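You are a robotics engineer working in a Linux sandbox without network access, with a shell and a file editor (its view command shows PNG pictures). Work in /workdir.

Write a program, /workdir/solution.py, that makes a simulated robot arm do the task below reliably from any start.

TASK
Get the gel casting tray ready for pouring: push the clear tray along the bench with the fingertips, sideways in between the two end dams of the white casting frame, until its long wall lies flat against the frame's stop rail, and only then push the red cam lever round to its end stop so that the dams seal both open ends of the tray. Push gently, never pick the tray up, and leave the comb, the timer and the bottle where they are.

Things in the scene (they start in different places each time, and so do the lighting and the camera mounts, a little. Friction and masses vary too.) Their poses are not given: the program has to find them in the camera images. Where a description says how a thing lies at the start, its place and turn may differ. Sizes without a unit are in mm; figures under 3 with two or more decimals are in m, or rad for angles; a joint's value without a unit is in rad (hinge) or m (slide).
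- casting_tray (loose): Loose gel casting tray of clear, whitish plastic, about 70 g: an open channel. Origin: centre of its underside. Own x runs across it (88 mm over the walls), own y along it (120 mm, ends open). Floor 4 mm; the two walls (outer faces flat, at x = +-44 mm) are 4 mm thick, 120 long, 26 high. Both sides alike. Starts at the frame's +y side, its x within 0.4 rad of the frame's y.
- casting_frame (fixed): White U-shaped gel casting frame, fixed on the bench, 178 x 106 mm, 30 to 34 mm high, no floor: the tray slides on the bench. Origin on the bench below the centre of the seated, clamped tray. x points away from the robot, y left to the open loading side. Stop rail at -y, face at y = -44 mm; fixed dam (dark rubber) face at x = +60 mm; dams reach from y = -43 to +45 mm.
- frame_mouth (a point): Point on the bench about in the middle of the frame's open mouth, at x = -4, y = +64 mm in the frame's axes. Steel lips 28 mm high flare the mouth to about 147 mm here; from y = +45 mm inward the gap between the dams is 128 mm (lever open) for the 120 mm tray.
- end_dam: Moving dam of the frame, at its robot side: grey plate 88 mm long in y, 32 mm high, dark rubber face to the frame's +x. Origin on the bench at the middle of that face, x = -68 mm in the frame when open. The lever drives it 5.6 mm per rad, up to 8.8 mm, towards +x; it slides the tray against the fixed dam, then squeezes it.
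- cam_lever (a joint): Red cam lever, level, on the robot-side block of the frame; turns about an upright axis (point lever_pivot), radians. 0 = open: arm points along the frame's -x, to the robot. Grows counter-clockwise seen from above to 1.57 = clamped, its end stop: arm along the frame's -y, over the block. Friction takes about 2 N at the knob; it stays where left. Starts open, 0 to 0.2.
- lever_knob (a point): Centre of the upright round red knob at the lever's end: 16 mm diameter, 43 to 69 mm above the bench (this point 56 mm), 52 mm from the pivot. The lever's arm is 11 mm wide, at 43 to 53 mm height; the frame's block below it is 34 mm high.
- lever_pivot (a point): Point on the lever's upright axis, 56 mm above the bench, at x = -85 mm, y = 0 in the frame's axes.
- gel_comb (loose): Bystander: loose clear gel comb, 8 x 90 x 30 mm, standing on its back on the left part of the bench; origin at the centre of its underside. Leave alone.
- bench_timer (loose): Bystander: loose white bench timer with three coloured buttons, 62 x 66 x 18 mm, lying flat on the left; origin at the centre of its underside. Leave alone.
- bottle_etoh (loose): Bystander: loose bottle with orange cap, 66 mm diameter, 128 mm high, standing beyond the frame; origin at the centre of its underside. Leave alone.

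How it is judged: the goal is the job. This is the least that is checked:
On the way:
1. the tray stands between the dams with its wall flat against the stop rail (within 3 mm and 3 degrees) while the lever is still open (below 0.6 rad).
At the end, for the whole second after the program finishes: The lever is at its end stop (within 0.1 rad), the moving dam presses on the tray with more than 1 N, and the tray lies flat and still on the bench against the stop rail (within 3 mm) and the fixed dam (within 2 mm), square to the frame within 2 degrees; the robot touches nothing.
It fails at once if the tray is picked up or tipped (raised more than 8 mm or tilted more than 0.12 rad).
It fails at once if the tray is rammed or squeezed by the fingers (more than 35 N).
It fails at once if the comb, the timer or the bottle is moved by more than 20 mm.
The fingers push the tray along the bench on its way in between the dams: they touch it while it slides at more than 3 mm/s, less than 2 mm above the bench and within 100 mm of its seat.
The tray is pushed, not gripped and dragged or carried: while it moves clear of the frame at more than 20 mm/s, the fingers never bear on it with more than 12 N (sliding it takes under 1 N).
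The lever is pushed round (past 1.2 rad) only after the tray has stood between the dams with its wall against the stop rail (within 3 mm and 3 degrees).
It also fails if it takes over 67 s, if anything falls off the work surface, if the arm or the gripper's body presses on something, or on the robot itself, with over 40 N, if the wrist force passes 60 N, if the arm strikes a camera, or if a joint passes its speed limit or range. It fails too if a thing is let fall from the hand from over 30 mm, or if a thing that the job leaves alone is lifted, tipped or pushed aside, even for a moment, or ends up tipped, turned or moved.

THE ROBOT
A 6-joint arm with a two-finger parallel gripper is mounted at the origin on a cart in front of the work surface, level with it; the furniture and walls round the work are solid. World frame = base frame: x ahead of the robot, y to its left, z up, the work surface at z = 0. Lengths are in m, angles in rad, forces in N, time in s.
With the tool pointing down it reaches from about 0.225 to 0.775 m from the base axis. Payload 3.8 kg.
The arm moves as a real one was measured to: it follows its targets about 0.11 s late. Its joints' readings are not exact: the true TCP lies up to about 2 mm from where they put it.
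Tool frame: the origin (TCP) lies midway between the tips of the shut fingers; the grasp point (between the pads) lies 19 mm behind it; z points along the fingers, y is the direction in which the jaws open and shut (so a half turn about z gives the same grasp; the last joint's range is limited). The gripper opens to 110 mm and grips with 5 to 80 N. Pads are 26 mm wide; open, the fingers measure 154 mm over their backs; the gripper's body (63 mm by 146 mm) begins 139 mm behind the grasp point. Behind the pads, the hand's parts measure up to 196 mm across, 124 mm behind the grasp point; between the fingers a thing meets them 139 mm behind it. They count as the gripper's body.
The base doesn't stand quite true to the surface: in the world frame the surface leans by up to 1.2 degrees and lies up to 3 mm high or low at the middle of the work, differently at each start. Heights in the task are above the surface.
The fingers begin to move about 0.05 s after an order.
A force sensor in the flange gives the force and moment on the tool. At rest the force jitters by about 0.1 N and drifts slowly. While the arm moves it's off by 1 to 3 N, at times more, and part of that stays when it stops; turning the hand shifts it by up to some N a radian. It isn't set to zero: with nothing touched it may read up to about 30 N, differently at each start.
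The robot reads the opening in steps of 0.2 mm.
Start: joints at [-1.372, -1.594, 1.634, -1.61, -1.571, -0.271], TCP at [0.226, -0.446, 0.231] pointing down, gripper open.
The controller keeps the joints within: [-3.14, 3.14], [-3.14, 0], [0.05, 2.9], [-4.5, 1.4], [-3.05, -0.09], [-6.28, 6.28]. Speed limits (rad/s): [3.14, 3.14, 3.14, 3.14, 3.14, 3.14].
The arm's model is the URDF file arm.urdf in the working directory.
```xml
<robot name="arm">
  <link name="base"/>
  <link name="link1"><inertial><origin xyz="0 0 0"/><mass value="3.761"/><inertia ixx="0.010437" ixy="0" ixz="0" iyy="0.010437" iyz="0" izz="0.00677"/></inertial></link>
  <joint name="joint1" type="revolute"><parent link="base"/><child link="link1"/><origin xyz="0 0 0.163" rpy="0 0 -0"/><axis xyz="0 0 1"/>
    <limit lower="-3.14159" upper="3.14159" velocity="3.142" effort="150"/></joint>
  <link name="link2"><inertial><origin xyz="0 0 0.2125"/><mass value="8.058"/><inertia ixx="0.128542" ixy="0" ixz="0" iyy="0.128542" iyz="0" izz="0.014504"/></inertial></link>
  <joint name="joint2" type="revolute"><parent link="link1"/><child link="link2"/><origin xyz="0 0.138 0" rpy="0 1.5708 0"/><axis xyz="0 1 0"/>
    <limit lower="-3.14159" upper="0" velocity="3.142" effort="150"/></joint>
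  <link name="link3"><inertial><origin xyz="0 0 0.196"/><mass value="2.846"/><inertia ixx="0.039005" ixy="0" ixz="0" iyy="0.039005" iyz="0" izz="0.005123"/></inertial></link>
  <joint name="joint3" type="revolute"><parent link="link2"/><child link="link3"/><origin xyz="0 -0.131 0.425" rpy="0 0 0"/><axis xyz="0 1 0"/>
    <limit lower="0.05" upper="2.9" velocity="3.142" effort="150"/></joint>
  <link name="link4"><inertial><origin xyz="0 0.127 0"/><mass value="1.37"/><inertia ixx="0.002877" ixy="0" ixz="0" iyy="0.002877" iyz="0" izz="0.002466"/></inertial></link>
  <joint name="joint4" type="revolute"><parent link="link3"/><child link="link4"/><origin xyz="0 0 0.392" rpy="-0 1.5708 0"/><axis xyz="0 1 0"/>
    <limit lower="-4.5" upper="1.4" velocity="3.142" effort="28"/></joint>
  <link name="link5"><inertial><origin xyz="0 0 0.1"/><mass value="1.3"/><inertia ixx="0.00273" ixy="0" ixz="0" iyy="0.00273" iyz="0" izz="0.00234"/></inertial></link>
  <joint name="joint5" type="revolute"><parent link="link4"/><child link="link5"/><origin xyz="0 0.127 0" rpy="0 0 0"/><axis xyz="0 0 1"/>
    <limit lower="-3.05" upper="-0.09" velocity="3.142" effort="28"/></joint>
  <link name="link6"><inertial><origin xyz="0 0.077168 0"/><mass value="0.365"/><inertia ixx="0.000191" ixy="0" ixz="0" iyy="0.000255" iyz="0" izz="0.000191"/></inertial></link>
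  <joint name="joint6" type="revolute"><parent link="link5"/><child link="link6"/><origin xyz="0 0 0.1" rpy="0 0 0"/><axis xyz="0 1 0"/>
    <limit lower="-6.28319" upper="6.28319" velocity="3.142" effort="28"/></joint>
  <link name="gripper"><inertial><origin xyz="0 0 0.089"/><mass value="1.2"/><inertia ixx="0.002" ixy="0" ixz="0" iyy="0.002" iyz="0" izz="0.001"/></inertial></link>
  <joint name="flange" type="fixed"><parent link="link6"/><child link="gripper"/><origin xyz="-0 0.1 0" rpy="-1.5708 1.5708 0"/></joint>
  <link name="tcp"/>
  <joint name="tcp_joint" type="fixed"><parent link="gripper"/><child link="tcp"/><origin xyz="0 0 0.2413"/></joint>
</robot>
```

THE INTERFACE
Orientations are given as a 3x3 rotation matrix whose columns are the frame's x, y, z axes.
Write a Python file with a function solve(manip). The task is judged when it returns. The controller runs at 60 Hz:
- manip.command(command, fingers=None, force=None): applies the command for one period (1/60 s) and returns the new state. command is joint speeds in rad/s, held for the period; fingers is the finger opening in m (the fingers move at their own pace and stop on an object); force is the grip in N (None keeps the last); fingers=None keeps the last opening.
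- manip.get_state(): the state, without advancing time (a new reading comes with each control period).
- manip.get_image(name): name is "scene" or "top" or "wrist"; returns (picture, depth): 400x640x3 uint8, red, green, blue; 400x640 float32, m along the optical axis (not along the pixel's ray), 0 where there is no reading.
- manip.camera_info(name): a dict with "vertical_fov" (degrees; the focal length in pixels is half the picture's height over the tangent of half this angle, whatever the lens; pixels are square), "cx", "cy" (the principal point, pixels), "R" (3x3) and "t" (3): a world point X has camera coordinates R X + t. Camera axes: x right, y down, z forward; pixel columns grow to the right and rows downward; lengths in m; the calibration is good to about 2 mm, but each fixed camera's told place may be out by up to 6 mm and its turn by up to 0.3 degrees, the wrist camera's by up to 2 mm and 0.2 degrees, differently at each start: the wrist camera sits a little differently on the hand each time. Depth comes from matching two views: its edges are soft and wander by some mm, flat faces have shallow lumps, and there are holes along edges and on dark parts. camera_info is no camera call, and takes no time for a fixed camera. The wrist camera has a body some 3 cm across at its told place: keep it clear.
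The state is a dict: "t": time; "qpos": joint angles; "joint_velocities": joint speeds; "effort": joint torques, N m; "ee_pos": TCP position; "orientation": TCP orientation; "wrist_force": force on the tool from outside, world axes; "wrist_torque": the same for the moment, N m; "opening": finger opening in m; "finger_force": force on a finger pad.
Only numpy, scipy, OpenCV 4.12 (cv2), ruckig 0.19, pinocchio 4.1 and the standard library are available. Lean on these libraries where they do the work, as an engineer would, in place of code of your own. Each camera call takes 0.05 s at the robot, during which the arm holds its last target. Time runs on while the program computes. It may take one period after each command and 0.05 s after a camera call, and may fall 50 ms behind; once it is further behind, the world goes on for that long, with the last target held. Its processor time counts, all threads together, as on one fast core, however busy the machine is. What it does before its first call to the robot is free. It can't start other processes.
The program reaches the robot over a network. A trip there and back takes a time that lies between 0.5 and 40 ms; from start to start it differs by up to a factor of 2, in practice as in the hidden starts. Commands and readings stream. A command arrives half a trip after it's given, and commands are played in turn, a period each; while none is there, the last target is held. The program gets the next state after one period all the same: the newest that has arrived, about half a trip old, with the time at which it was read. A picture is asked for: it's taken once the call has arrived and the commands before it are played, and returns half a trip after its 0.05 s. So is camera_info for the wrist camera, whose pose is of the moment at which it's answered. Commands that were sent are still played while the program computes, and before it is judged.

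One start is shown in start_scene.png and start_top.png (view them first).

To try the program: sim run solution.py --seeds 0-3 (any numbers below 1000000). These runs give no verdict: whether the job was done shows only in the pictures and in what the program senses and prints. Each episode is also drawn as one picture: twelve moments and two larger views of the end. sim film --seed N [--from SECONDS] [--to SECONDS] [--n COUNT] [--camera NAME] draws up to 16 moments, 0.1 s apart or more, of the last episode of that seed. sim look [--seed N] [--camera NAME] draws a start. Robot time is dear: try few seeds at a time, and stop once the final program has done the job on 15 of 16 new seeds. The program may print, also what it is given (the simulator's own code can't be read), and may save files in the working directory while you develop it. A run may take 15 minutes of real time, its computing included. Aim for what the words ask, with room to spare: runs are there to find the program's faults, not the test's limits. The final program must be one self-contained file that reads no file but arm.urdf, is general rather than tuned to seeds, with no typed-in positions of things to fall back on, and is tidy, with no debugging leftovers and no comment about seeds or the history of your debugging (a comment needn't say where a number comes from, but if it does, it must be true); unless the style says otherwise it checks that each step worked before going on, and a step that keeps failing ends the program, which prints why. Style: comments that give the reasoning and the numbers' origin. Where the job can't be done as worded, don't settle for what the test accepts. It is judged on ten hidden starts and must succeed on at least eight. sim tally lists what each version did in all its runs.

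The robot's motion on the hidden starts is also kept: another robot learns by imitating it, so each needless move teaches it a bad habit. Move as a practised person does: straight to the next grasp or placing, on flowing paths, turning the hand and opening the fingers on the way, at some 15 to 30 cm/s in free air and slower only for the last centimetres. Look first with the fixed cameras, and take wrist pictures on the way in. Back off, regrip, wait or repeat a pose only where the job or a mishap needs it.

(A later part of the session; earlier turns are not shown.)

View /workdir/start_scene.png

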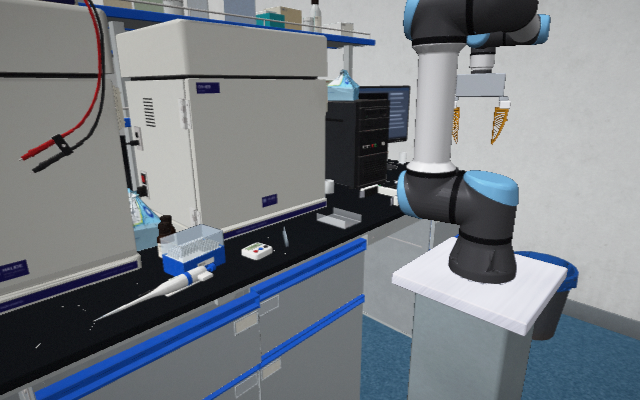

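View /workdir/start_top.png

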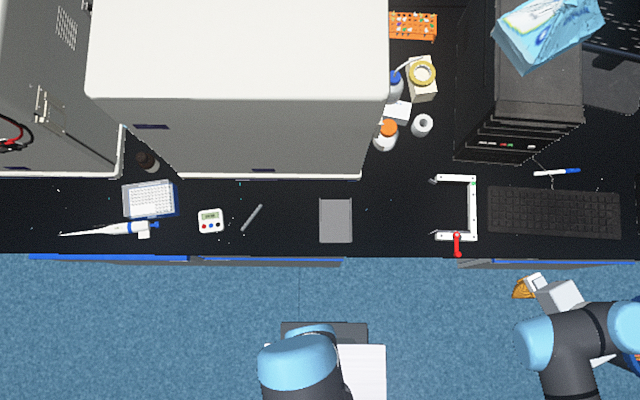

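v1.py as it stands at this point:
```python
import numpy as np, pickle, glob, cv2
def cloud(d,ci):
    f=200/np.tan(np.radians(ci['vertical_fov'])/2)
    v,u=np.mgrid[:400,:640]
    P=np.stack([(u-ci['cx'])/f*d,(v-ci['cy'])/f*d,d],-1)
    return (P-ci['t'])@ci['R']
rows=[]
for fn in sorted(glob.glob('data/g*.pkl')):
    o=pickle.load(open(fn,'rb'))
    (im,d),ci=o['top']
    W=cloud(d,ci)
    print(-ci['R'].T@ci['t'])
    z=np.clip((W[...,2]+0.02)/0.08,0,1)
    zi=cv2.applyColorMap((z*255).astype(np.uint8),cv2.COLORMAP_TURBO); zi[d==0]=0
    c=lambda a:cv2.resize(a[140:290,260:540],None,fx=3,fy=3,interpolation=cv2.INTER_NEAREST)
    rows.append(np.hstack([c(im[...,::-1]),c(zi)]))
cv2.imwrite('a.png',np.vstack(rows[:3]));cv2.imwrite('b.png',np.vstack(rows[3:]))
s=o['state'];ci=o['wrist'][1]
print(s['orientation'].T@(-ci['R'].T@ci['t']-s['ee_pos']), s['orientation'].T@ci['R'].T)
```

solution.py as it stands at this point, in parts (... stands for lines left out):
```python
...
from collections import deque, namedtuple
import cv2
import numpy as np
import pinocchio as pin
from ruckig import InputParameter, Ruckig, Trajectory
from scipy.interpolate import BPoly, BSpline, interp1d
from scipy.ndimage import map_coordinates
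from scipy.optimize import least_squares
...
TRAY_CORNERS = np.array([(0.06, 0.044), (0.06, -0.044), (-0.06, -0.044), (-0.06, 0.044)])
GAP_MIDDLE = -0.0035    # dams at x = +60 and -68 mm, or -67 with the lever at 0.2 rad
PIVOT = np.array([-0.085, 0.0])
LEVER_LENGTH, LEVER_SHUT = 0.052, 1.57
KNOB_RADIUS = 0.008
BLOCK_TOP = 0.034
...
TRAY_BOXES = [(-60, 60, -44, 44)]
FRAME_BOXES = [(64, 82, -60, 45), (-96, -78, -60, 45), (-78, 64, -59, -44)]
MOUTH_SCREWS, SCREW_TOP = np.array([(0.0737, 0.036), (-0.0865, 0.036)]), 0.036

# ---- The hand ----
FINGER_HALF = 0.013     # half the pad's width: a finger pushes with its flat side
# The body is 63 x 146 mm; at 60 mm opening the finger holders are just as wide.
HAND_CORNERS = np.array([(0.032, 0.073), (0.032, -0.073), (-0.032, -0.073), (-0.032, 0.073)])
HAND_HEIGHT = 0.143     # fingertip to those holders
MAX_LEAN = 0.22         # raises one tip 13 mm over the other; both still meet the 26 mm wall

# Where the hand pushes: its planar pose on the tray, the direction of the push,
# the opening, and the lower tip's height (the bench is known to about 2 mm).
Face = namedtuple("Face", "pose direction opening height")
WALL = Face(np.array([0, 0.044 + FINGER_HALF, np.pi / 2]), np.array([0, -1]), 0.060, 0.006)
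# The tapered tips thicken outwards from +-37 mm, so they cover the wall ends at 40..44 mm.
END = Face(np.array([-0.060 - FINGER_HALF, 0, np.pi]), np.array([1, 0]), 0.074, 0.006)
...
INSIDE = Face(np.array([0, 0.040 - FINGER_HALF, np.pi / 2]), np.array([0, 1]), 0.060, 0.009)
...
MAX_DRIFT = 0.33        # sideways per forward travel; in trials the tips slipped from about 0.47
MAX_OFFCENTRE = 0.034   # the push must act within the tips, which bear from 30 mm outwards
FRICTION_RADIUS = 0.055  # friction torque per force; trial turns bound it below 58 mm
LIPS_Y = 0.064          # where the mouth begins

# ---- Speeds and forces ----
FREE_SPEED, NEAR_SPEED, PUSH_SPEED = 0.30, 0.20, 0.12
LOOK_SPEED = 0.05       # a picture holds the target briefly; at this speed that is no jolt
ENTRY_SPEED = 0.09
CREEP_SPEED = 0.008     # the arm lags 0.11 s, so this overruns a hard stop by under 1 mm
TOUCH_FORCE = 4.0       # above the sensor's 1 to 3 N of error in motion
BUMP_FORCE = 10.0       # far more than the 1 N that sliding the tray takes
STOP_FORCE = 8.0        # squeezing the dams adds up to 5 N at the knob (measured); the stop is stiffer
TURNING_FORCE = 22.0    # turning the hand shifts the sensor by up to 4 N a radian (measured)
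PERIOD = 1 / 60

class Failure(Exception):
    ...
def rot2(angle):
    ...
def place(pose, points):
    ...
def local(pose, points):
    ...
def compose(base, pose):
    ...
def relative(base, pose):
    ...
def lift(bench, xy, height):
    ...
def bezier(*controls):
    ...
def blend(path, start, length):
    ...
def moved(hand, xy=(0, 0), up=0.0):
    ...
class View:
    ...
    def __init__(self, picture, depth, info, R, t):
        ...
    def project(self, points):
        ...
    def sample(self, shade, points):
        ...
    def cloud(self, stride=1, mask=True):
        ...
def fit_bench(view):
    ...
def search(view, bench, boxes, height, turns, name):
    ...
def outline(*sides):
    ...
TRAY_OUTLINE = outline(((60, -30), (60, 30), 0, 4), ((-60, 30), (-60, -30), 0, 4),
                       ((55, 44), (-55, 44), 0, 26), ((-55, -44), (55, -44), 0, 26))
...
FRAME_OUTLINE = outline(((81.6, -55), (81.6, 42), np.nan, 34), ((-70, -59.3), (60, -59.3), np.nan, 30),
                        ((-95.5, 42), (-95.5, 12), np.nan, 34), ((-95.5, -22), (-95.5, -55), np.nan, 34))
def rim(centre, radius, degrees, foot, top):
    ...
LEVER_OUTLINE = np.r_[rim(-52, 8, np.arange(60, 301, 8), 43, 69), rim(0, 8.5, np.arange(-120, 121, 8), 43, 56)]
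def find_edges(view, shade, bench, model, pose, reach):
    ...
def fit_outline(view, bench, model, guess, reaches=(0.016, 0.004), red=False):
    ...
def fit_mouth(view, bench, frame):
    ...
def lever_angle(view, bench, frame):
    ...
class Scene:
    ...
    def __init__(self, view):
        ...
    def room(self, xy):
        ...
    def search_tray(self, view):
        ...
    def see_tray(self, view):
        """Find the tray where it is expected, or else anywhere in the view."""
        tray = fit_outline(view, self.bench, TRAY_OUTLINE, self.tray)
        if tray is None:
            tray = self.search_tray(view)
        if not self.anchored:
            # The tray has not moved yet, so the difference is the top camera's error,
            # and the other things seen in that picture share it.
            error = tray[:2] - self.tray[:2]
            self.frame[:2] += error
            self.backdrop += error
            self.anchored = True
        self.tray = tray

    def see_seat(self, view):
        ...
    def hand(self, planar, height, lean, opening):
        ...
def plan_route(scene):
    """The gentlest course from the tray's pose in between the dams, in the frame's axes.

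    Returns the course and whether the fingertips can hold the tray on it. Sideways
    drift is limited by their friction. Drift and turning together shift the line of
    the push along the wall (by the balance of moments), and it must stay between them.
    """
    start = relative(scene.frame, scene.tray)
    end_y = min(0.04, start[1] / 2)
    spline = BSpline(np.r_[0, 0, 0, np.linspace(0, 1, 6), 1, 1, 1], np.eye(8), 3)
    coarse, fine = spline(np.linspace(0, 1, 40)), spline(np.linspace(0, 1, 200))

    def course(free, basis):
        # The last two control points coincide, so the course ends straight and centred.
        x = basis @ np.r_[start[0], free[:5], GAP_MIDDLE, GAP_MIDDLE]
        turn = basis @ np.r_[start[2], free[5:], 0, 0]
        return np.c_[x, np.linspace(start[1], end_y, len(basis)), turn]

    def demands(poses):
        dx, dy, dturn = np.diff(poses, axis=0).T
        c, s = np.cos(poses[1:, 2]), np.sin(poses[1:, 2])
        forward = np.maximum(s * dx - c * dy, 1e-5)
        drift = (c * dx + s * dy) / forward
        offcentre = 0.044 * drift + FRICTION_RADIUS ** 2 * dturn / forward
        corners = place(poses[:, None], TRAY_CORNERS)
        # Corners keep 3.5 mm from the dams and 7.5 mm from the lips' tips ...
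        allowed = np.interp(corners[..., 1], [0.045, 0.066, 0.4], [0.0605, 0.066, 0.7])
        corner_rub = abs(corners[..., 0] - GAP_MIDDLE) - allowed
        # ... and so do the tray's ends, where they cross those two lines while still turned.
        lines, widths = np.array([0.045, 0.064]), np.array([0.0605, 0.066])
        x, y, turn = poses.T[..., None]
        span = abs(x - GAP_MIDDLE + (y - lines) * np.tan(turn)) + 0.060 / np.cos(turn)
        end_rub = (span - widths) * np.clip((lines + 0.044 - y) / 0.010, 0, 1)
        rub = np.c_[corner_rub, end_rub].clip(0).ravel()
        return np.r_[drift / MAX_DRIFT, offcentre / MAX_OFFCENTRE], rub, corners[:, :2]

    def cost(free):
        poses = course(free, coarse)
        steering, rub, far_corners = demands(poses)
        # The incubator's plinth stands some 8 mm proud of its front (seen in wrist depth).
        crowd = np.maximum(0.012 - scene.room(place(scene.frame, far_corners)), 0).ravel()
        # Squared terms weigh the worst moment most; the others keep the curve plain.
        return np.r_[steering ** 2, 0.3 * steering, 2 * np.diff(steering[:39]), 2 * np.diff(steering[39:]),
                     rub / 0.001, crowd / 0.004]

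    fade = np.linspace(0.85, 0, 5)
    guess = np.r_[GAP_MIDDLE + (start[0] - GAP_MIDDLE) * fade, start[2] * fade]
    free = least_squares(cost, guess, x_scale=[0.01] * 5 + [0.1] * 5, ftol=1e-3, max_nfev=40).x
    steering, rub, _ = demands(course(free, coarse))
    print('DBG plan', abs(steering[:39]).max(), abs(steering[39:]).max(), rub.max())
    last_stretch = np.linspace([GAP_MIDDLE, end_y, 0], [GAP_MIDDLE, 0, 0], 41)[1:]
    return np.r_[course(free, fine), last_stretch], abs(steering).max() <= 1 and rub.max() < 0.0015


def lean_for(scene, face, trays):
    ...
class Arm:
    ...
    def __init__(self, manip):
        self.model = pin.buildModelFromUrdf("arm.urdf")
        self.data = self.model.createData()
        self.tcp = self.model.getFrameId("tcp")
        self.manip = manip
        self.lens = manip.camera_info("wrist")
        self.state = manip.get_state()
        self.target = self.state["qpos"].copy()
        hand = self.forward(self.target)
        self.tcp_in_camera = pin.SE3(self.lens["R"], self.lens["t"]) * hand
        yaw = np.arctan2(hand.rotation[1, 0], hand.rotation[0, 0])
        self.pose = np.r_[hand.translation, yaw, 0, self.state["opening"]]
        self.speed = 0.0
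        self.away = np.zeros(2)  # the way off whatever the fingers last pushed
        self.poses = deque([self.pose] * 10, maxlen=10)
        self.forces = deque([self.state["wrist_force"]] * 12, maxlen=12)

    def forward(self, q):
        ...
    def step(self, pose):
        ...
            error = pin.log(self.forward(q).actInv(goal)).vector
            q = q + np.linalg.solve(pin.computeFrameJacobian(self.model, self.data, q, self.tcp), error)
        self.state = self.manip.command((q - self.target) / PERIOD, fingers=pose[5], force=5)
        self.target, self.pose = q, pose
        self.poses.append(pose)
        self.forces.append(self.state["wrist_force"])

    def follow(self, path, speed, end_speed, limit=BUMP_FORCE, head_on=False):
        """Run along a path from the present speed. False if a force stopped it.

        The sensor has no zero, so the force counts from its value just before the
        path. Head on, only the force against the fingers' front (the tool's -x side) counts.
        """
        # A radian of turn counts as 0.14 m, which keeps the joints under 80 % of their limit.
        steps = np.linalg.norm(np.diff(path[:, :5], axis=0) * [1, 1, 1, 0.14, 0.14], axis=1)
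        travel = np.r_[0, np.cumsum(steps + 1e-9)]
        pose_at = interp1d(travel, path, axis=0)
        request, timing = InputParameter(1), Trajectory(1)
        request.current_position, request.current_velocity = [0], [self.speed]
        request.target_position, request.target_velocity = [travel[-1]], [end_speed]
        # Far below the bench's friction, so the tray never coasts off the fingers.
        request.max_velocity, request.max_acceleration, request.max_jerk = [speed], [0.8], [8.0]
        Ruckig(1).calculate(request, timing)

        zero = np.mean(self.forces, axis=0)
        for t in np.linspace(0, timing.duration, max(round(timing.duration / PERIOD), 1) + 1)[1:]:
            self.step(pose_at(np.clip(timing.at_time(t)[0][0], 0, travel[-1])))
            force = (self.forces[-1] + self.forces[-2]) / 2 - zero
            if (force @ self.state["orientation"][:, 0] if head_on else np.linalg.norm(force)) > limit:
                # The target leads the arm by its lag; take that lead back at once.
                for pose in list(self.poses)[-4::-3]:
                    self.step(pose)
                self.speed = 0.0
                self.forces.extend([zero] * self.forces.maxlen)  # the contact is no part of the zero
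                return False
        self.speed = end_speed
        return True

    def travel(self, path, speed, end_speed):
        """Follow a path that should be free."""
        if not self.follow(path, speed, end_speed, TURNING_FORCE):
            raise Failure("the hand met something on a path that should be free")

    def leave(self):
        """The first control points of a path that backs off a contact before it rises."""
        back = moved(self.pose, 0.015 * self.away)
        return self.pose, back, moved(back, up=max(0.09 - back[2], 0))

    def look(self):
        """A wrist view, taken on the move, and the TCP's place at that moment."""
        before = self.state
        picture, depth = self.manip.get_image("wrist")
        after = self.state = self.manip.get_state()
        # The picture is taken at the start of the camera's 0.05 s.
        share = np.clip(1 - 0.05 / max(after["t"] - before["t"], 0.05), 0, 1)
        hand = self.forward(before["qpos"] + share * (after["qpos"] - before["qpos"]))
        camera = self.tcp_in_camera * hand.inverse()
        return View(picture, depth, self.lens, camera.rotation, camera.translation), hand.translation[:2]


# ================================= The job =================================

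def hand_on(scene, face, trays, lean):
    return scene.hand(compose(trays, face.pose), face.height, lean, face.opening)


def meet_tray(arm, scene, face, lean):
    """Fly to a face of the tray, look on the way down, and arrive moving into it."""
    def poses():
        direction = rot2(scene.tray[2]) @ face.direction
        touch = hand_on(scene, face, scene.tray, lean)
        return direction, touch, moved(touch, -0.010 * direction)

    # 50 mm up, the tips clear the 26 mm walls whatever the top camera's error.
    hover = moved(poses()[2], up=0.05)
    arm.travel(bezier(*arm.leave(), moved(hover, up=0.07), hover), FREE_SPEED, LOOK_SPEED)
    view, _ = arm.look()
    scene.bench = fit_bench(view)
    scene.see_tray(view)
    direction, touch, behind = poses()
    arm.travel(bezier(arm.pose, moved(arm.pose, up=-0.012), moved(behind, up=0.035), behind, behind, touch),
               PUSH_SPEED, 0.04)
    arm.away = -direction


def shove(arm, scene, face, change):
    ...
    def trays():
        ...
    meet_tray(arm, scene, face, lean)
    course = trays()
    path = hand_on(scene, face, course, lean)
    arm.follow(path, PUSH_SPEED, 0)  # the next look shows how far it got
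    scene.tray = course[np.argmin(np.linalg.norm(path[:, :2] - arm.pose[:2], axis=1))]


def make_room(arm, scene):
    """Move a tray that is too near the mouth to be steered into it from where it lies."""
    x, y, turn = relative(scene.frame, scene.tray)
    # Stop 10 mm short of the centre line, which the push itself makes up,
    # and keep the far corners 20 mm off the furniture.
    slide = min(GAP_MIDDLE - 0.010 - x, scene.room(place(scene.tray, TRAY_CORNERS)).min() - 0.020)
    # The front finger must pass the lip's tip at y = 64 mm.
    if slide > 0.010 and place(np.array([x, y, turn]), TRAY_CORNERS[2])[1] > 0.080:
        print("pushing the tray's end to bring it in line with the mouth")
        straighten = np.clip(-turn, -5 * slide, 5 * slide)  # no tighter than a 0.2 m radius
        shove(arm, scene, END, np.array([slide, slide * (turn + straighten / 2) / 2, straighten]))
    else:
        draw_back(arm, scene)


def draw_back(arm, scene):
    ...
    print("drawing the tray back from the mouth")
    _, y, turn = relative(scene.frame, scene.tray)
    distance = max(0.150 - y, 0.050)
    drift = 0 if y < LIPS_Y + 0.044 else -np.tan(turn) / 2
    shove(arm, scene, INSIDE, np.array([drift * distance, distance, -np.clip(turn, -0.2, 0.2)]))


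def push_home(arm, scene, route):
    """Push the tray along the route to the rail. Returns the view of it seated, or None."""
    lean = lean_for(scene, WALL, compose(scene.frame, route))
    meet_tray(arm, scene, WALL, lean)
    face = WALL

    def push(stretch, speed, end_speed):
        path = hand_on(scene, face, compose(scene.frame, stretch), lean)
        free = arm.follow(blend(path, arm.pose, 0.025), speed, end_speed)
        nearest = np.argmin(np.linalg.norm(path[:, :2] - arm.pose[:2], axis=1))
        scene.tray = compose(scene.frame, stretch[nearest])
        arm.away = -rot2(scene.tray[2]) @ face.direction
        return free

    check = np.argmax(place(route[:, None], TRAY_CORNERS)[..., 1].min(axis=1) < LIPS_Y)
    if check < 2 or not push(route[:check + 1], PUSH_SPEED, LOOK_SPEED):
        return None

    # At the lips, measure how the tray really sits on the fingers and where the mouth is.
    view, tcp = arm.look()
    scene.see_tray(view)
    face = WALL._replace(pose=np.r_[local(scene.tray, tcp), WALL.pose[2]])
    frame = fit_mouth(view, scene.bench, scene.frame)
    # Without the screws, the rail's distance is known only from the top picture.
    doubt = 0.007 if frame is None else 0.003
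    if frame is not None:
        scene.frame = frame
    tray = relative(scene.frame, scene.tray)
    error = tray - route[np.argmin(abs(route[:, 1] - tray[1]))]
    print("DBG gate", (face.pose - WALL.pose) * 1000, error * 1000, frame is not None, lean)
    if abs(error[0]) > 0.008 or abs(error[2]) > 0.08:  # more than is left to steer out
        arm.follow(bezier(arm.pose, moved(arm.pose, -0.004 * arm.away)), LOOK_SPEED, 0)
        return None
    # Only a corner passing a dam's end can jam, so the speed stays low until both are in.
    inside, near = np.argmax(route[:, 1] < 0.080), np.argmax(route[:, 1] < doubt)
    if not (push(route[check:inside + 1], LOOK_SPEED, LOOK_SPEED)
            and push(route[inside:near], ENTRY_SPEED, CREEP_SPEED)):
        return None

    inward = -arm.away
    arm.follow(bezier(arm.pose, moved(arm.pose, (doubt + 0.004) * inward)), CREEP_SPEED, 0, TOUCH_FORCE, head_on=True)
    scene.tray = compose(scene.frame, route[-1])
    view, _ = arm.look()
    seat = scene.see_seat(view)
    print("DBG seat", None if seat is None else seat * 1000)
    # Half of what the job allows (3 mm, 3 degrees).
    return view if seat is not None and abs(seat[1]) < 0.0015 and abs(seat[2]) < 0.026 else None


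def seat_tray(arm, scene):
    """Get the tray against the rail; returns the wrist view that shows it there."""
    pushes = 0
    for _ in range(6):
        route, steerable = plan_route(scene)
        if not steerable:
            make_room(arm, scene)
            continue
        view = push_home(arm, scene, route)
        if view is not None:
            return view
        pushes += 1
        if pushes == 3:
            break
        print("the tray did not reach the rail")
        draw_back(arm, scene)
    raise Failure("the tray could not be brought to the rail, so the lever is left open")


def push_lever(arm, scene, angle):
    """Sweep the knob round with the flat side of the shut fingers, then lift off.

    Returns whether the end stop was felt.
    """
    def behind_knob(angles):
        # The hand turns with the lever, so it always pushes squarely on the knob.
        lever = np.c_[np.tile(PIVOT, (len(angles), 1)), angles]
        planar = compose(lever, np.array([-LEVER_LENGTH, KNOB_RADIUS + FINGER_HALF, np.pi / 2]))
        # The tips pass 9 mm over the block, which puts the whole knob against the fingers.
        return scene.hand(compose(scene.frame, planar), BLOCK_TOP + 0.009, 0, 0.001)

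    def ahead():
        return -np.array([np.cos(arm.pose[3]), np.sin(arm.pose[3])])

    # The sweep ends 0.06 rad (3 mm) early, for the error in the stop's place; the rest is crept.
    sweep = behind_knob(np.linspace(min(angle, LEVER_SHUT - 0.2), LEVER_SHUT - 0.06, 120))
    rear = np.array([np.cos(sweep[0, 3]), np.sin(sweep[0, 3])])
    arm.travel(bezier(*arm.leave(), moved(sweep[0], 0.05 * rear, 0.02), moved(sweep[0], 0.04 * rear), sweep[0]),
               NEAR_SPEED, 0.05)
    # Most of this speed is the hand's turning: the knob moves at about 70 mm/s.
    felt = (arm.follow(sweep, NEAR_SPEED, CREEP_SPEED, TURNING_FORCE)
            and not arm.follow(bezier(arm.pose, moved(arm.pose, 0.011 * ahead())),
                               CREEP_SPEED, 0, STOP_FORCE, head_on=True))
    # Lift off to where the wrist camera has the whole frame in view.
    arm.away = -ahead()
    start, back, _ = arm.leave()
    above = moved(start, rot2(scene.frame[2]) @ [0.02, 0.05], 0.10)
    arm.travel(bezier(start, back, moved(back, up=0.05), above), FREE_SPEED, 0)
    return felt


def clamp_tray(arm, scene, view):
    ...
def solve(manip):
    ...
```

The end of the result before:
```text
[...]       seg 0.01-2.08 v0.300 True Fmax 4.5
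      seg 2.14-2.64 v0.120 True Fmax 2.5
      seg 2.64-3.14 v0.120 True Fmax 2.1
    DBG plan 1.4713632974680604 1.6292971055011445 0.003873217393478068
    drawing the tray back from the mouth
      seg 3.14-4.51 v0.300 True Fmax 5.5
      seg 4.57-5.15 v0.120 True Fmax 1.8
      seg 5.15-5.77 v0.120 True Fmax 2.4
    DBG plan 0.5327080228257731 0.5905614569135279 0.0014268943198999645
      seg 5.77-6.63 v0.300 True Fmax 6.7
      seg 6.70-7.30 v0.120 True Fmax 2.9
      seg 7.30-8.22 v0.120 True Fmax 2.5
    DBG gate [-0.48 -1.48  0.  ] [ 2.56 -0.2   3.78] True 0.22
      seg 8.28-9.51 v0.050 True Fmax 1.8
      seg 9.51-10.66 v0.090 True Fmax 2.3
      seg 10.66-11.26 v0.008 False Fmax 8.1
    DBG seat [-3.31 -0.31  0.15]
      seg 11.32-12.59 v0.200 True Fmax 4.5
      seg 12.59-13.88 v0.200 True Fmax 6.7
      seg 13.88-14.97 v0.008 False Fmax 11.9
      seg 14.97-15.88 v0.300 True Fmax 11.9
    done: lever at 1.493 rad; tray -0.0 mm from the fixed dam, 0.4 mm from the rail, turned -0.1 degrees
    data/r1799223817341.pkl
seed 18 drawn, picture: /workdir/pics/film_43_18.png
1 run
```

```bash
cd /workdir; sim film --seed 18 --from 1.6 --to 11.4 --n 16 --camera wrist; sim film --seed 18 --from 2 --to 16 --n 16 --camera top
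```

View /workdir/pics/film_42_12.png

```text
picture: /workdir/pics/part_0_18.png
picture: /workdir/pics/part_1_18.png
```

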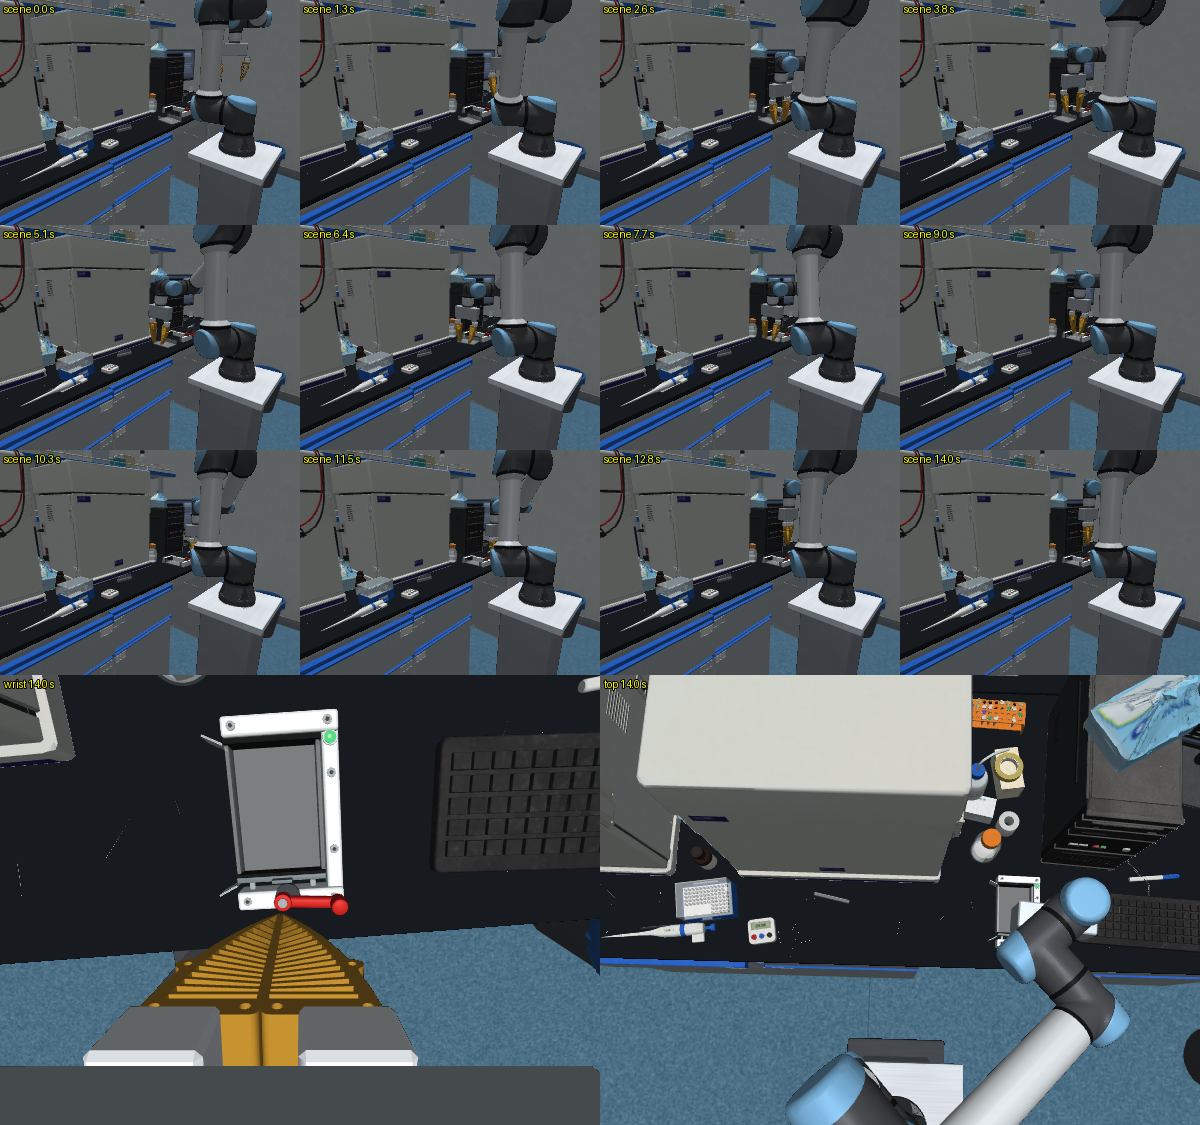

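View /workdir/pics/part_0_18.png

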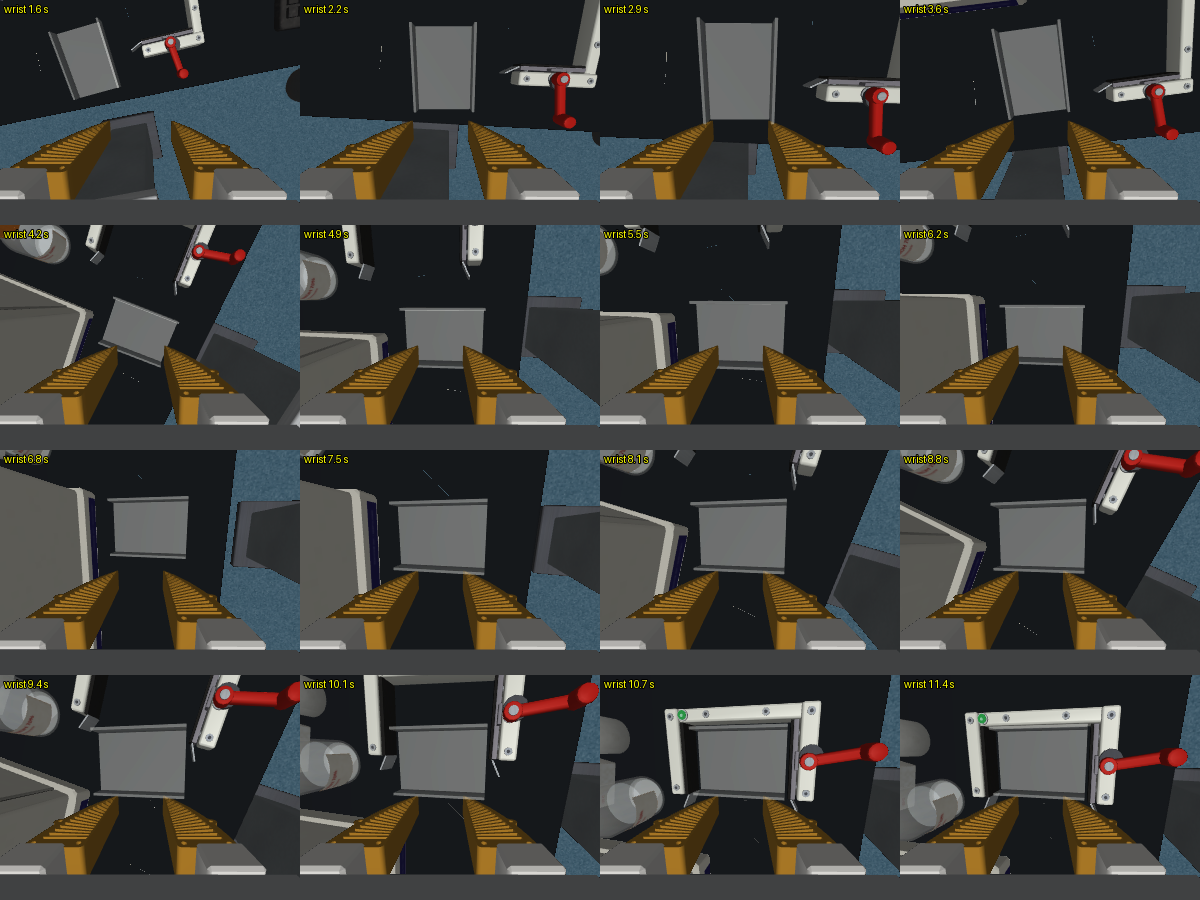

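```bash
cd /workdir; python - <<'E'
s=open('solution.py').read()
def rep(a,b):
    global s
    assert a in s,a
    s=s.replace(a,b)
rep("np.maximum(0.012 - scene.room","np.maximum(0.008 - scene.room")
rep("rub.max() < 0.0015","rub.max() < 0.002")
rep("CREEP_SPEED = 0.008     # the arm lags 0.11 s, so this overruns a hard stop by under 1 mm","CREEP_SPEED = 0.010     # the arm lags 0.11 s, so this overruns a hard stop by about 1 mm")
rep("0.011 * ahead()","0.014 * ahead()")
rep('''    last_stretch = np.linspace([GAP_MIDDLE, end_y, 0], [GAP_MIDDLE, 0, 0], 41)[1:]''','''    last_stretch = np.linspace([GAP_MIDDLE, end_y, 0], [GAP_MIDDLE, 0, 0], 81)[1:]''')
rep('''        """A wrist view, taken on the move, and the TCP's place at that moment."""''','''        """A wrist view, taken on the move, and the hand's planar pose at that moment."""''')
rep('''        return View(picture, depth, self.lens, camera.rotation, camera.translation), hand.translation[:2]''',
'''        yaw = np.arctan2(hand.rotation[1, 0], hand.rotation[0, 0])
        return View(picture, depth, self.lens, camera.rotation, camera.translation), np.r_[hand.translation[:2], yaw]''')
a=s.index("def meet_tray");b=s.index("def make_room")
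s=s[:a]+'''def look_at_tray(arm, scene, face, lean):
    """Fly to above a face of the tray and, on the way down, measure bench and tray."""
    behind = moved(hand_on(scene, face, scene.tray, lean), -STAND_OFF * rot2(scene.tray[2]) @ face.direction)
    hover = moved(behind, up=0.05)  # the tips clear the 26 mm walls whatever the top camera's error
    arm.travel(bezier(*arm.leave(), moved(hover, up=0.07), hover), FREE_SPEED, LOOK_SPEED)
    view, _ = arm.look()
    scene.bench = fit_bench(view)
    scene.see_tray(view)


def meet_tray(arm, scene, face, lean):
    """Come down behind a face of the tray and curve forward into it, without stopping."""
    arm.away = -rot2(scene.tray[2]) @ face.direction
    touch = hand_on(scene, face, scene.tray, lean)
    behind = moved(touch, STAND_OFF * arm.away)
    arm.travel(bezier(arm.pose, moved(arm.pose, up=-0.012), moved(behind, up=0.035), behind, behind, touch),
               PUSH_SPEED, 0.04)


def shove(arm, scene, face, change):
    """A short push that changes the tray's pose, given in the frame's axes, by a set amount."""
    def trays():
        start = relative(scene.frame, scene.tray)
        return compose(scene.frame, np.linspace(start, start + change, 60))

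    lean = lean_for(scene, face, trays())
    look_at_tray(arm, scene, face, lean)
    meet_tray(arm, scene, face, lean)
    course = trays()
    path = hand_on(scene, face, course, lean)
    arm.follow(path, PUSH_SPEED, 0)  # the look before the next push shows how far the tray got
    scene.tray = course[arm.nearest(path)]


'''+s[b:]
a=s.index("def push_home");b=s.index("def seat_tray")
s=s[:a]+'''def push_home(arm, scene, route):
    """Push the tray along the route to the rail. Returns the view of it seated, or None."""
    def push(stretch, speed, end_speed, settle=0.025, **guard):
        """One stretch of the route; a correction is worked in over the length `settle`."""
        path = hand_on(scene, face, compose(scene.frame, stretch), lean)
        free = arm.follow(blend(path, arm.pose, settle), speed, end_speed, **guard)
        scene.tray = compose(scene.frame, stretch[arm.nearest(path)])
        arm.away = -rot2(scene.tray[2]) @ face.direction
        return free

    def strayed(sideways, turn):
        tray = relative(scene.frame, scene.tray)
        error = tray - route[np.argmin(abs(route[:, 1] - tray[1]))]
        print("DBG stray", error * 1000)
        return abs(error[0]) > sideways or abs(error[2]) > turn

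    face, lean = WALL, lean_for(scene, WALL, compose(scene.frame, route))
    look_at_tray(arm, scene, face, lean)
    if strayed(0.004, 0.03):  # an earlier push left it elsewhere than planned
        route, steerable = plan_route(scene)
        if not steerable:
            return None
        lean = lean_for(scene, face, compose(scene.frame, route))
    lips = np.argmax(place(route[:, None], TRAY_CORNERS)[..., 1].min(axis=1) < LIPS_Y)
    if lips < 2:
        return None
    meet_tray(arm, scene, face, lean)
    if not push(route[:lips + 1], PUSH_SPEED, LOOK_SPEED):
        return None

    # At the lips, measure where the mouth is and where the tray really sits on the fingers.
    view, hand = arm.look()
    scene.see_tray(view)
    face = WALL._replace(pose=np.r_[local(scene.tray, hand[:2]), WALL.pose[2]])
    frame = fit_mouth(view, scene.bench, scene.frame)
    print("DBG gate", (face.pose - WALL.pose) * 1000, frame is not None, lean)
    # Without the screws, the rail's distance is known only from the top picture.
    gap = 0.008 if frame is None else 0.004
    if frame is not None:
        scene.frame = frame
    if strayed(0.008, 0.08):  # more than there is room to steer out
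        return None
    # Only a corner passing a dam's end can jam, so the speed stays low until both are in.
    inside, near = np.argmax(route[:, 1] < 0.080), np.argmax(route[:, 1] < gap)
    if not (push(route[lips:inside + 1], LOOK_SPEED, LOOK_SPEED)
            and push(route[inside:near], ENTRY_SPEED, CREEP_SPEED)):
        return None

    # Friction would hold the tray on the rail at any small skew it arrives with, and
    # clamping would then walk it off the rail. So square it up over the last millimetres.
    view, hand = arm.look()
    seat = scene.see_seat(view)
    if seat is None:
        return None
    print("DBG pre", seat * 1000)
    face = WALL._replace(pose=relative(scene.tray, hand))
    x, y, _ = relative(scene.frame, scene.tray)
    y -= np.linalg.norm(arm.pose[:2] - hand[:2])  # the target is this far ahead of the picture
    push(np.linspace([x, y, 0], [x, min(y, 0) - 0.004, 0], 60), CREEP_SPEED, 0, 0.002,
         limit=TOUCH_FORCE, head_on=True)

    view, _ = arm.look()
    seat = scene.see_seat(view)
    print("DBG seat", None if seat is None else seat * 1000)
    # Half of what the job allows (3 mm, 3 degrees).
    return view if seat is not None and abs(seat[1]) < 0.0015 and abs(seat[2]) < 0.026 else None


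'''+s[b:]
rep("    x, y, _ = relative(scene.frame, scene.tray)\n    y -= np","    x, y, _ = seat\n    y -= np")
rep('''    def leave(self):''','''    def nearest(self, path):
        """The index of the point of a path at which the hand is."""
        return np.argmin(np.linalg.norm(path[:, :2] - self.pose[:2], axis=1))

    def leave(self):''')
rep('''MAX_LEAN =''','''STAND_OFF = 0.010       # the fingers come down this far behind the face they are to push
MAX_LEAN =''')
open('solution.py','w').write(s)
E
cat > mc.py <<'E'
import pickle,glob,collections,builtins,sys
import solution as S
from solution import *
np.set_printoptions(precision=3,suppress=True,linewidth=170)
S.print=lambda *a:None
def mk(o): (im,d),ci=o[:2]; return View(im,d,ci,ci['R'],ci['t'])
scs=[Scene(mk(pickle.load(open(f,'rb'))['top'])) for f in sorted(glob.glob('data/g*.pkl'))[:8]]
rng=np.random.default_rng(int(sys.argv[1]));C=collections.Counter()
acts=[]
def shove(arm,sc,face,ch):
    acts.append('E' if face is END else 'B');sc.tray=compose(sc.frame,relative(sc.frame,sc.tray)+ch)
S.shove=shove
for i in range(250):
    sc=scs[i%8];sc.frame=np.array([rng.uniform(.48,.545),rng.uniform(-.35,-.235),rng.uniform(-.08,.16)]);sc.tray=np.array([rng.uniform(.455,.5),rng.uniform(-.125,.02),sc.frame[2]+rng.uniform(-.42,.42)])
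    r0=relative(sc.frame,sc.tray)
    if r0[1]<.135: continue
    acts.clear()
    for k in range(6):
        r,ok=plan_route(sc)
        if ok:break
        make_room(None,sc)
    key=''.join(acts)+('' if ok else 'FAIL');C[key]+=1
    W=compose(sc.frame,r);need=-sc.room(place(compose(W,WALL.pose)[:,None],HAND_CORNERS)).min()-MAX_LEAN*HAND_HEIGHT
    tr=sc.room(place(W[:,None],TRAY_CORNERS)).min()
    lips=np.argmax(place(r[:, None], TRAY_CORNERS)[..., 1].min(axis=1) < LIPS_Y)
    if len(key)>1 or need>-.008 or tr<0 or lips<10 or r[lips,1]<.09: print(key,r0,sc.frame,'hand clr %.3f tray %.3f minx %.3f'%(-need,tr,W[:,0].min()),lips,r[lips])
print(C)
E
for i in 1 2 3 4; do OMP_NUM_THREADS=1 python mc.py $i > mc$i.txt & done; wait; cat mc?.txt
```

```text
EB [-0.092  0.217 -0.343] [ 0.54  -0.278 -0.052] hand clr 0.011 tray 0.007 minx 0.494 125 [-0.02   0.123  0.294]
Counter({'': 234, 'E': 9, 'B': 4, 'EB': 1})
EB [-0.057  0.174 -0.348] [ 0.529 -0.299 -0.069] hand clr 0.024 tray 0.011 minx 0.516 115 [-0.013  0.116  0.153]
EB [-0.079  0.159 -0.309] [ 0.54  -0.242 -0.003] hand clr 0.006 tray 0.005 minx 0.497 96 [-0.028  0.126  0.355]
EB [-0.081  0.136 -0.1  ] [ 0.539 -0.24   0.017] hand clr 0.022 tray 0.014 minx 0.508 92 [-0.016  0.118  0.18 ]
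E [-0.069  0.19   0.052] [ 0.534 -0.239 -0.051] hand clr 0.004 tray 0.004 minx 0.500 85 [-0.028  0.126  0.353]
Counter({'': 232, 'E': 8, 'EB': 3, 'B': 2})
EB [-0.069  0.142 -0.257] [ 0.531 -0.259 -0.067] hand clr 0.019 tray 0.017 minx 0.504 90 [-0.023  0.122  0.263]
EB [-0.064  0.139 -0.223] [ 0.526 -0.259 -0.052] hand clr 0.026 tray 0.021 minx 0.504 92 [-0.018  0.119  0.21 ]
EB [-0.06   0.145 -0.379] [ 0.532 -0.254  0.069] hand clr 0.027 tray 0.020 minx 0.494 97 [-0.015  0.117  0.16 ]
Counter({'': 222, 'E': 14, 'EB': 3, 'B': 3})
EB [-0.056  0.19  -0.31 ] [ 0.524 -0.307 -0.059] hand clr 0.030 tray 0.014 minx 0.498 120 [-0.016  0.119  0.212]
EB [-0.084  0.153 -0.34 ] [ 0.544 -0.278 -0.029] hand clr 0.014 tray 0.015 minx 0.500 92 [-0.027  0.126  0.345]
EB [-0.05  0.16 -0.3 ] [ 0.526 -0.243 -0.058] hand clr 0.026 tray 0.018 minx 0.508 107 [-0.015  0.118  0.176]
EB [-0.059  0.138 -0.112] [ 0.525 -0.257 -0.044] hand clr 0.034 tray 0.022 minx 0.510 97 [-0.013  0.115  0.143]
EB [-0.081  0.136 -0.148] [ 0.538 -0.251 -0.079] hand clr 0.013 tray 0.010 minx 0.509 85 [-0.024  0.123  0.279]
Counter({'': 230, 'E': 7, 'EB': 5, 'B': 4})
```

```bash
cd /workdir; python - <<'E'
s=open('solution.py').read()
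def rep(a,b):
    global s
    assert a in s,a
    s=s.replace(a,b)
a=s.index("    def strayed(");b=s.index("    face, lean = WALL")
s=s[:a]+'''    def strayed(poses, distance, turn):
        """Whether the tray is off even the nearest of these poses."""
        errors = relative(scene.frame, scene.tray) - poses
        error = errors[np.argmin(np.hypot(errors[:, 0], errors[:, 1]))]
        print("DBG stray", error * 1000)
        return np.hypot(*error[:2]) > distance or abs(error[2]) > turn

'''+s[b:]
rep("strayed(0.004, 0.03)","strayed(route[:1], 0.004, 0.03)");rep("strayed(0.008, 0.08)","strayed(route, 0.008, 0.08)")
rep('''        print("the tray did not reach the rail")
''','''        print("the tray did not reach the rail")
        arm.speed = 0.0  # the next path sets off the other way
''')
open('solution.py','w').write(s)
E
cat solution.py wrap.txt > dev.py; sim run dev.py --seeds 12 | grep -v "seg.*True"; sim run dev.py --seeds 4-5 | grep -v "seg.*True"
(cat solution.py wrap.txt; cat <<'E'
_fm=fit_mouth; N=[0]; _st=None
_ho=hand_on
def fit_mouth(*a):
    N[0]+=1; return _fm(*a)
def hand_on(scene,face,trays,lean):
    if N[0]==1 and face.direction[1]<0 and trays.ndim==2 and len(trays)>20 and not DONE:
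        trays=trays+[-0.011,0,-0.12]
    if face is INSIDE: DONE.append(1)
    return _ho(scene,face,trays,lean)
DONE=[]
E
) > dev.py; sim run dev.py --seeds 7
```

```text
seed 12: ran (14.04 s)
  peaks (forces smoothed over 0.04 s; joint_speed as a share of its limit): {'wrist_N': 13.55, 'joint_speed': 0.68}
  printed:
    DBG plan 2.318311403505709 3.190580872965824 0.005445800112880178
    pushing the tray's end to bring it in line with the mouth
    DBG plan 0.4105201497262997 0.7956521431891286 0.00036164885089624843
    DBG stray [-1.47 -0.22 -2.34]
    DBG gate [-0.18  0.41  0.  ] True 0.07086270701524713
    DBG stray [ 2.79  1.03 -1.86]
    DBG pre [ -3.76   5.66 -12.65]
      seg 7.87-8.45 v0.010 False Fmax 9.5
    DBG seat [-3.81  0.23 -0.16]
      seg 11.06-11.78 v0.010 False Fmax 12.4
    done: lever at 1.491 rad; tray 0.5 mm from the fixed dam, 1.0 mm from the rail, turned -0.2 degrees
    data/r1799223991620.pkl
seed 12 drawn, picture: /workdir/pics/film_44_12.png
1 run
seed 4: ran (12.33 s)
  peaks (forces smoothed over 0.04 s; joint_speed as a share of its limit): {'wrist_N': 12.95, 'joint_speed': 0.44}
  printed:
    DBG plan 0.05132156366644788 0.05800509931435645 0.0
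    DBG stray [ 0.   -0.   10.82]
    DBG gate [-0.24  0.48  0.  ] True 0.0
    DBG stray [ 0.21 -0.43  0.66]
    DBG pre [ -3.23   6.52 -11.81]
      seg 5.96-6.66 v0.010 False Fmax 8.5
    DBG seat [-3.27 -0.18  0.69]
      seg 9.30-10.07 v0.010 False Fmax 11.3
    done: lever at 1.500 rad; tray 1.0 mm from the fixed dam, 0.5 mm from the rail, turned -0.1 degrees
    data/r1799224030452.pkl
seed 5: ran (12.19 s)
  peaks (forces smoothed over 0.04 s; joint_speed as a share of its limit): {'wrist_N': 13.21, 'joint_speed': 0.45}
  printed:
    DBG plan 0.36124643859209854 0.8235165221767627 0.0002716934833866119
    DBG stray [0.   0.   6.89]
    DBG gate [-0.52  1.93  0.  ] True 0.009645519125745617
    DBG stray [ 0.42  0.39 -8.86]
    DBG pre [-3.97  5.95 -8.96]
      seg 5.78-6.42 v0.010 False Fmax 8.9
    DBG seat [-4.01 -0.12  1.68]
      seg 9.12-9.93 v0.010 False Fmax 11.2
    done: lever at 1.504 rad; tray 0.6 mm from the fixed dam, 0.6 mm from the rail, turned -0.1 degrees
    data/r1799224027311.pkl
seed 4 drawn, picture: /workdir/pics/film_46_4.png
seed 5 drawn, picture: /workdir/pics/film_46_5.png
2 run
seed 7: ran (7.22 s)
  peaks (forces smoothed over 0.04 s; joint_speed as a share of its limit): {'wrist_N': 21.81, 'joint_speed': 0.28}
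  printed:
    DBG plan 0.050066036211539655 0.11008931189990291 0.0
      seg 0.01-2.46 v0.300 True Fmax 5.0
    DBG stray [0.   0.   2.89]
      seg 2.52-3.13 v0.120 True Fmax 3.3
      seg 3.13-4.88 v0.120 True Fmax 2.6
    DBG gate [-0.29 -0.02  0.  ] True 0.09570353802538076
    DBG stray [ 1.98 -0.05  2.5 ]
      seg 4.94-5.74 v0.050 True Fmax 2.6
      seg 5.74-5.83 v0.090 False Fmax 25.7
    the tray did not reach the rail
    drawing the tray back from the mouth
      seg 5.83-5.91 v0.300 False Fmax 24.6
    stopped: the hand met something on a path that should be free
    data/r1799224055633.pkl
seed 7 drawn, picture: /workdir/pics/film_47_7.png
1 run
```

```bash
cd /workdir; tail -n 11 dev.py > jam.txt; python - <<'E'
s=open('solution.py').read()
def rep(a,b):
    global s
    assert a in s,a
    s=s.replace(a,b)
rep("limit=BUMP_FORCE, head_on=False):","limit=BUMP_FORCE, head_on=False, grace=0.0):")
rep("(the tool's -x side) counts.\n","(the tool's -x side) counts.\n        No force counts during the first `grace` seconds.\n")
rep('''            if (force @ self.state["orientation"][:, 0] if head_on else np.linalg.norm(force)) > limit:''','''            load = force @ self.state["orientation"][:, 0] if head_on else np.linalg.norm(force)
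            if load > limit and t > grace:''')
rep('''should be free."""''','''should be free. It may begin at a contact, whose force takes 0.3 s to go."""''')
rep("end_speed, TURNING_FORCE):","end_speed, TURNING_FORCE, grace=0.3):")
rep('''            error = tray[:2] - self.tray[:2]
            self.frame[:2] += error
            self.backdrop += error''','''            error = tray - self.tray
            self.frame += error
            self.backdrop += error[:2]''')
open('solution.py','w').write(s)
E
cat jam.txt | head -3; cat solution.py wrap.txt jam.txt > dev.py; sim run dev.py --seeds 7
```

```text
        fn='data/r%d.pkl'%(time.time()*1000); print(fn); pickle.dump((LOG,PICS),open(fn,'wb'))
_fm=fit_mouth; N=[0]; _st=None
_ho=hand_on
seed 7: ran (18.27 s, 0.05 s of it while the program computed)
  peaks (forces smoothed over 0.04 s; joint_speed as a share of its limit): {'wrist_N': 22.72, 'joint_speed': 0.44}
  printed:
    DBG plan 0.050066036211539655 0.11008931189990291 0.0
      seg 0.01-2.46 v0.300 True Fmax 5.0
    DBG stray [0.86 0.11 0.  ]
      seg 2.52-3.13 v0.120 True Fmax 3.3
      seg 3.13-4.87 v0.120 True Fmax 2.6
    DBG gate [-0.3  -0.01  0.  ] True 0.09570353802538076
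    DBG stray [1.78 0.04 2.53]
      seg 4.92-5.72 v0.050 True Fmax 4.6
      seg 5.72-5.81 v0.090 False Fmax 26.6
    the tray did not reach the rail
    drawing the tray back from the mouth
      seg 5.81-6.71 v0.300 True Fmax 25.3
      seg 6.78-7.39 v0.120 True Fmax 3.0
      seg 7.39-8.18 v0.120 True Fmax 1.8
    DBG plan 0.11012798048434425 0.31621547440111664 2.6288789867198736e-05
      seg 8.18-9.04 v0.300 True Fmax 5.4
    DBG stray [ 0.49 -0.55  2.68]
      seg 9.10-9.68 v0.120 True Fmax 3.2
      seg 9.68-10.23 v0.120 True Fmax 2.5
    DBG gate [-0.29  0.    0.  ] True 0.18163586775860235
    DBG stray [0.98 0.32 1.78]
      seg 10.29-10.89 v0.050 True Fmax 2.2
      seg 10.89-11.86 v0.090 True Fmax 2.3
    DBG pre [-2.6   7.41  4.09]
      seg 11.92-12.63 v0.010 False Fmax 8.8
    DBG seat [-2.61 -0.06 -0.15]
      seg 12.70-13.98 v0.200 True Fmax 3.9
      seg 13.98-15.27 v0.200 True Fmax 8.2
      seg 15.27-15.97 v0.010 False Fmax 11.6
      seg 15.97-16.87 v0.300 True Fmax 11.4
    done: lever at 1.492 rad; tray 0.5 mm from the fixed dam, 0.7 mm from the rail, turned -0.2 degrees
    data/r1799224114121.pkl
    data/r1799224114323.pkl
seed 7 drawn, picture: /workdir/pics/film_48_7.png
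1 run
```

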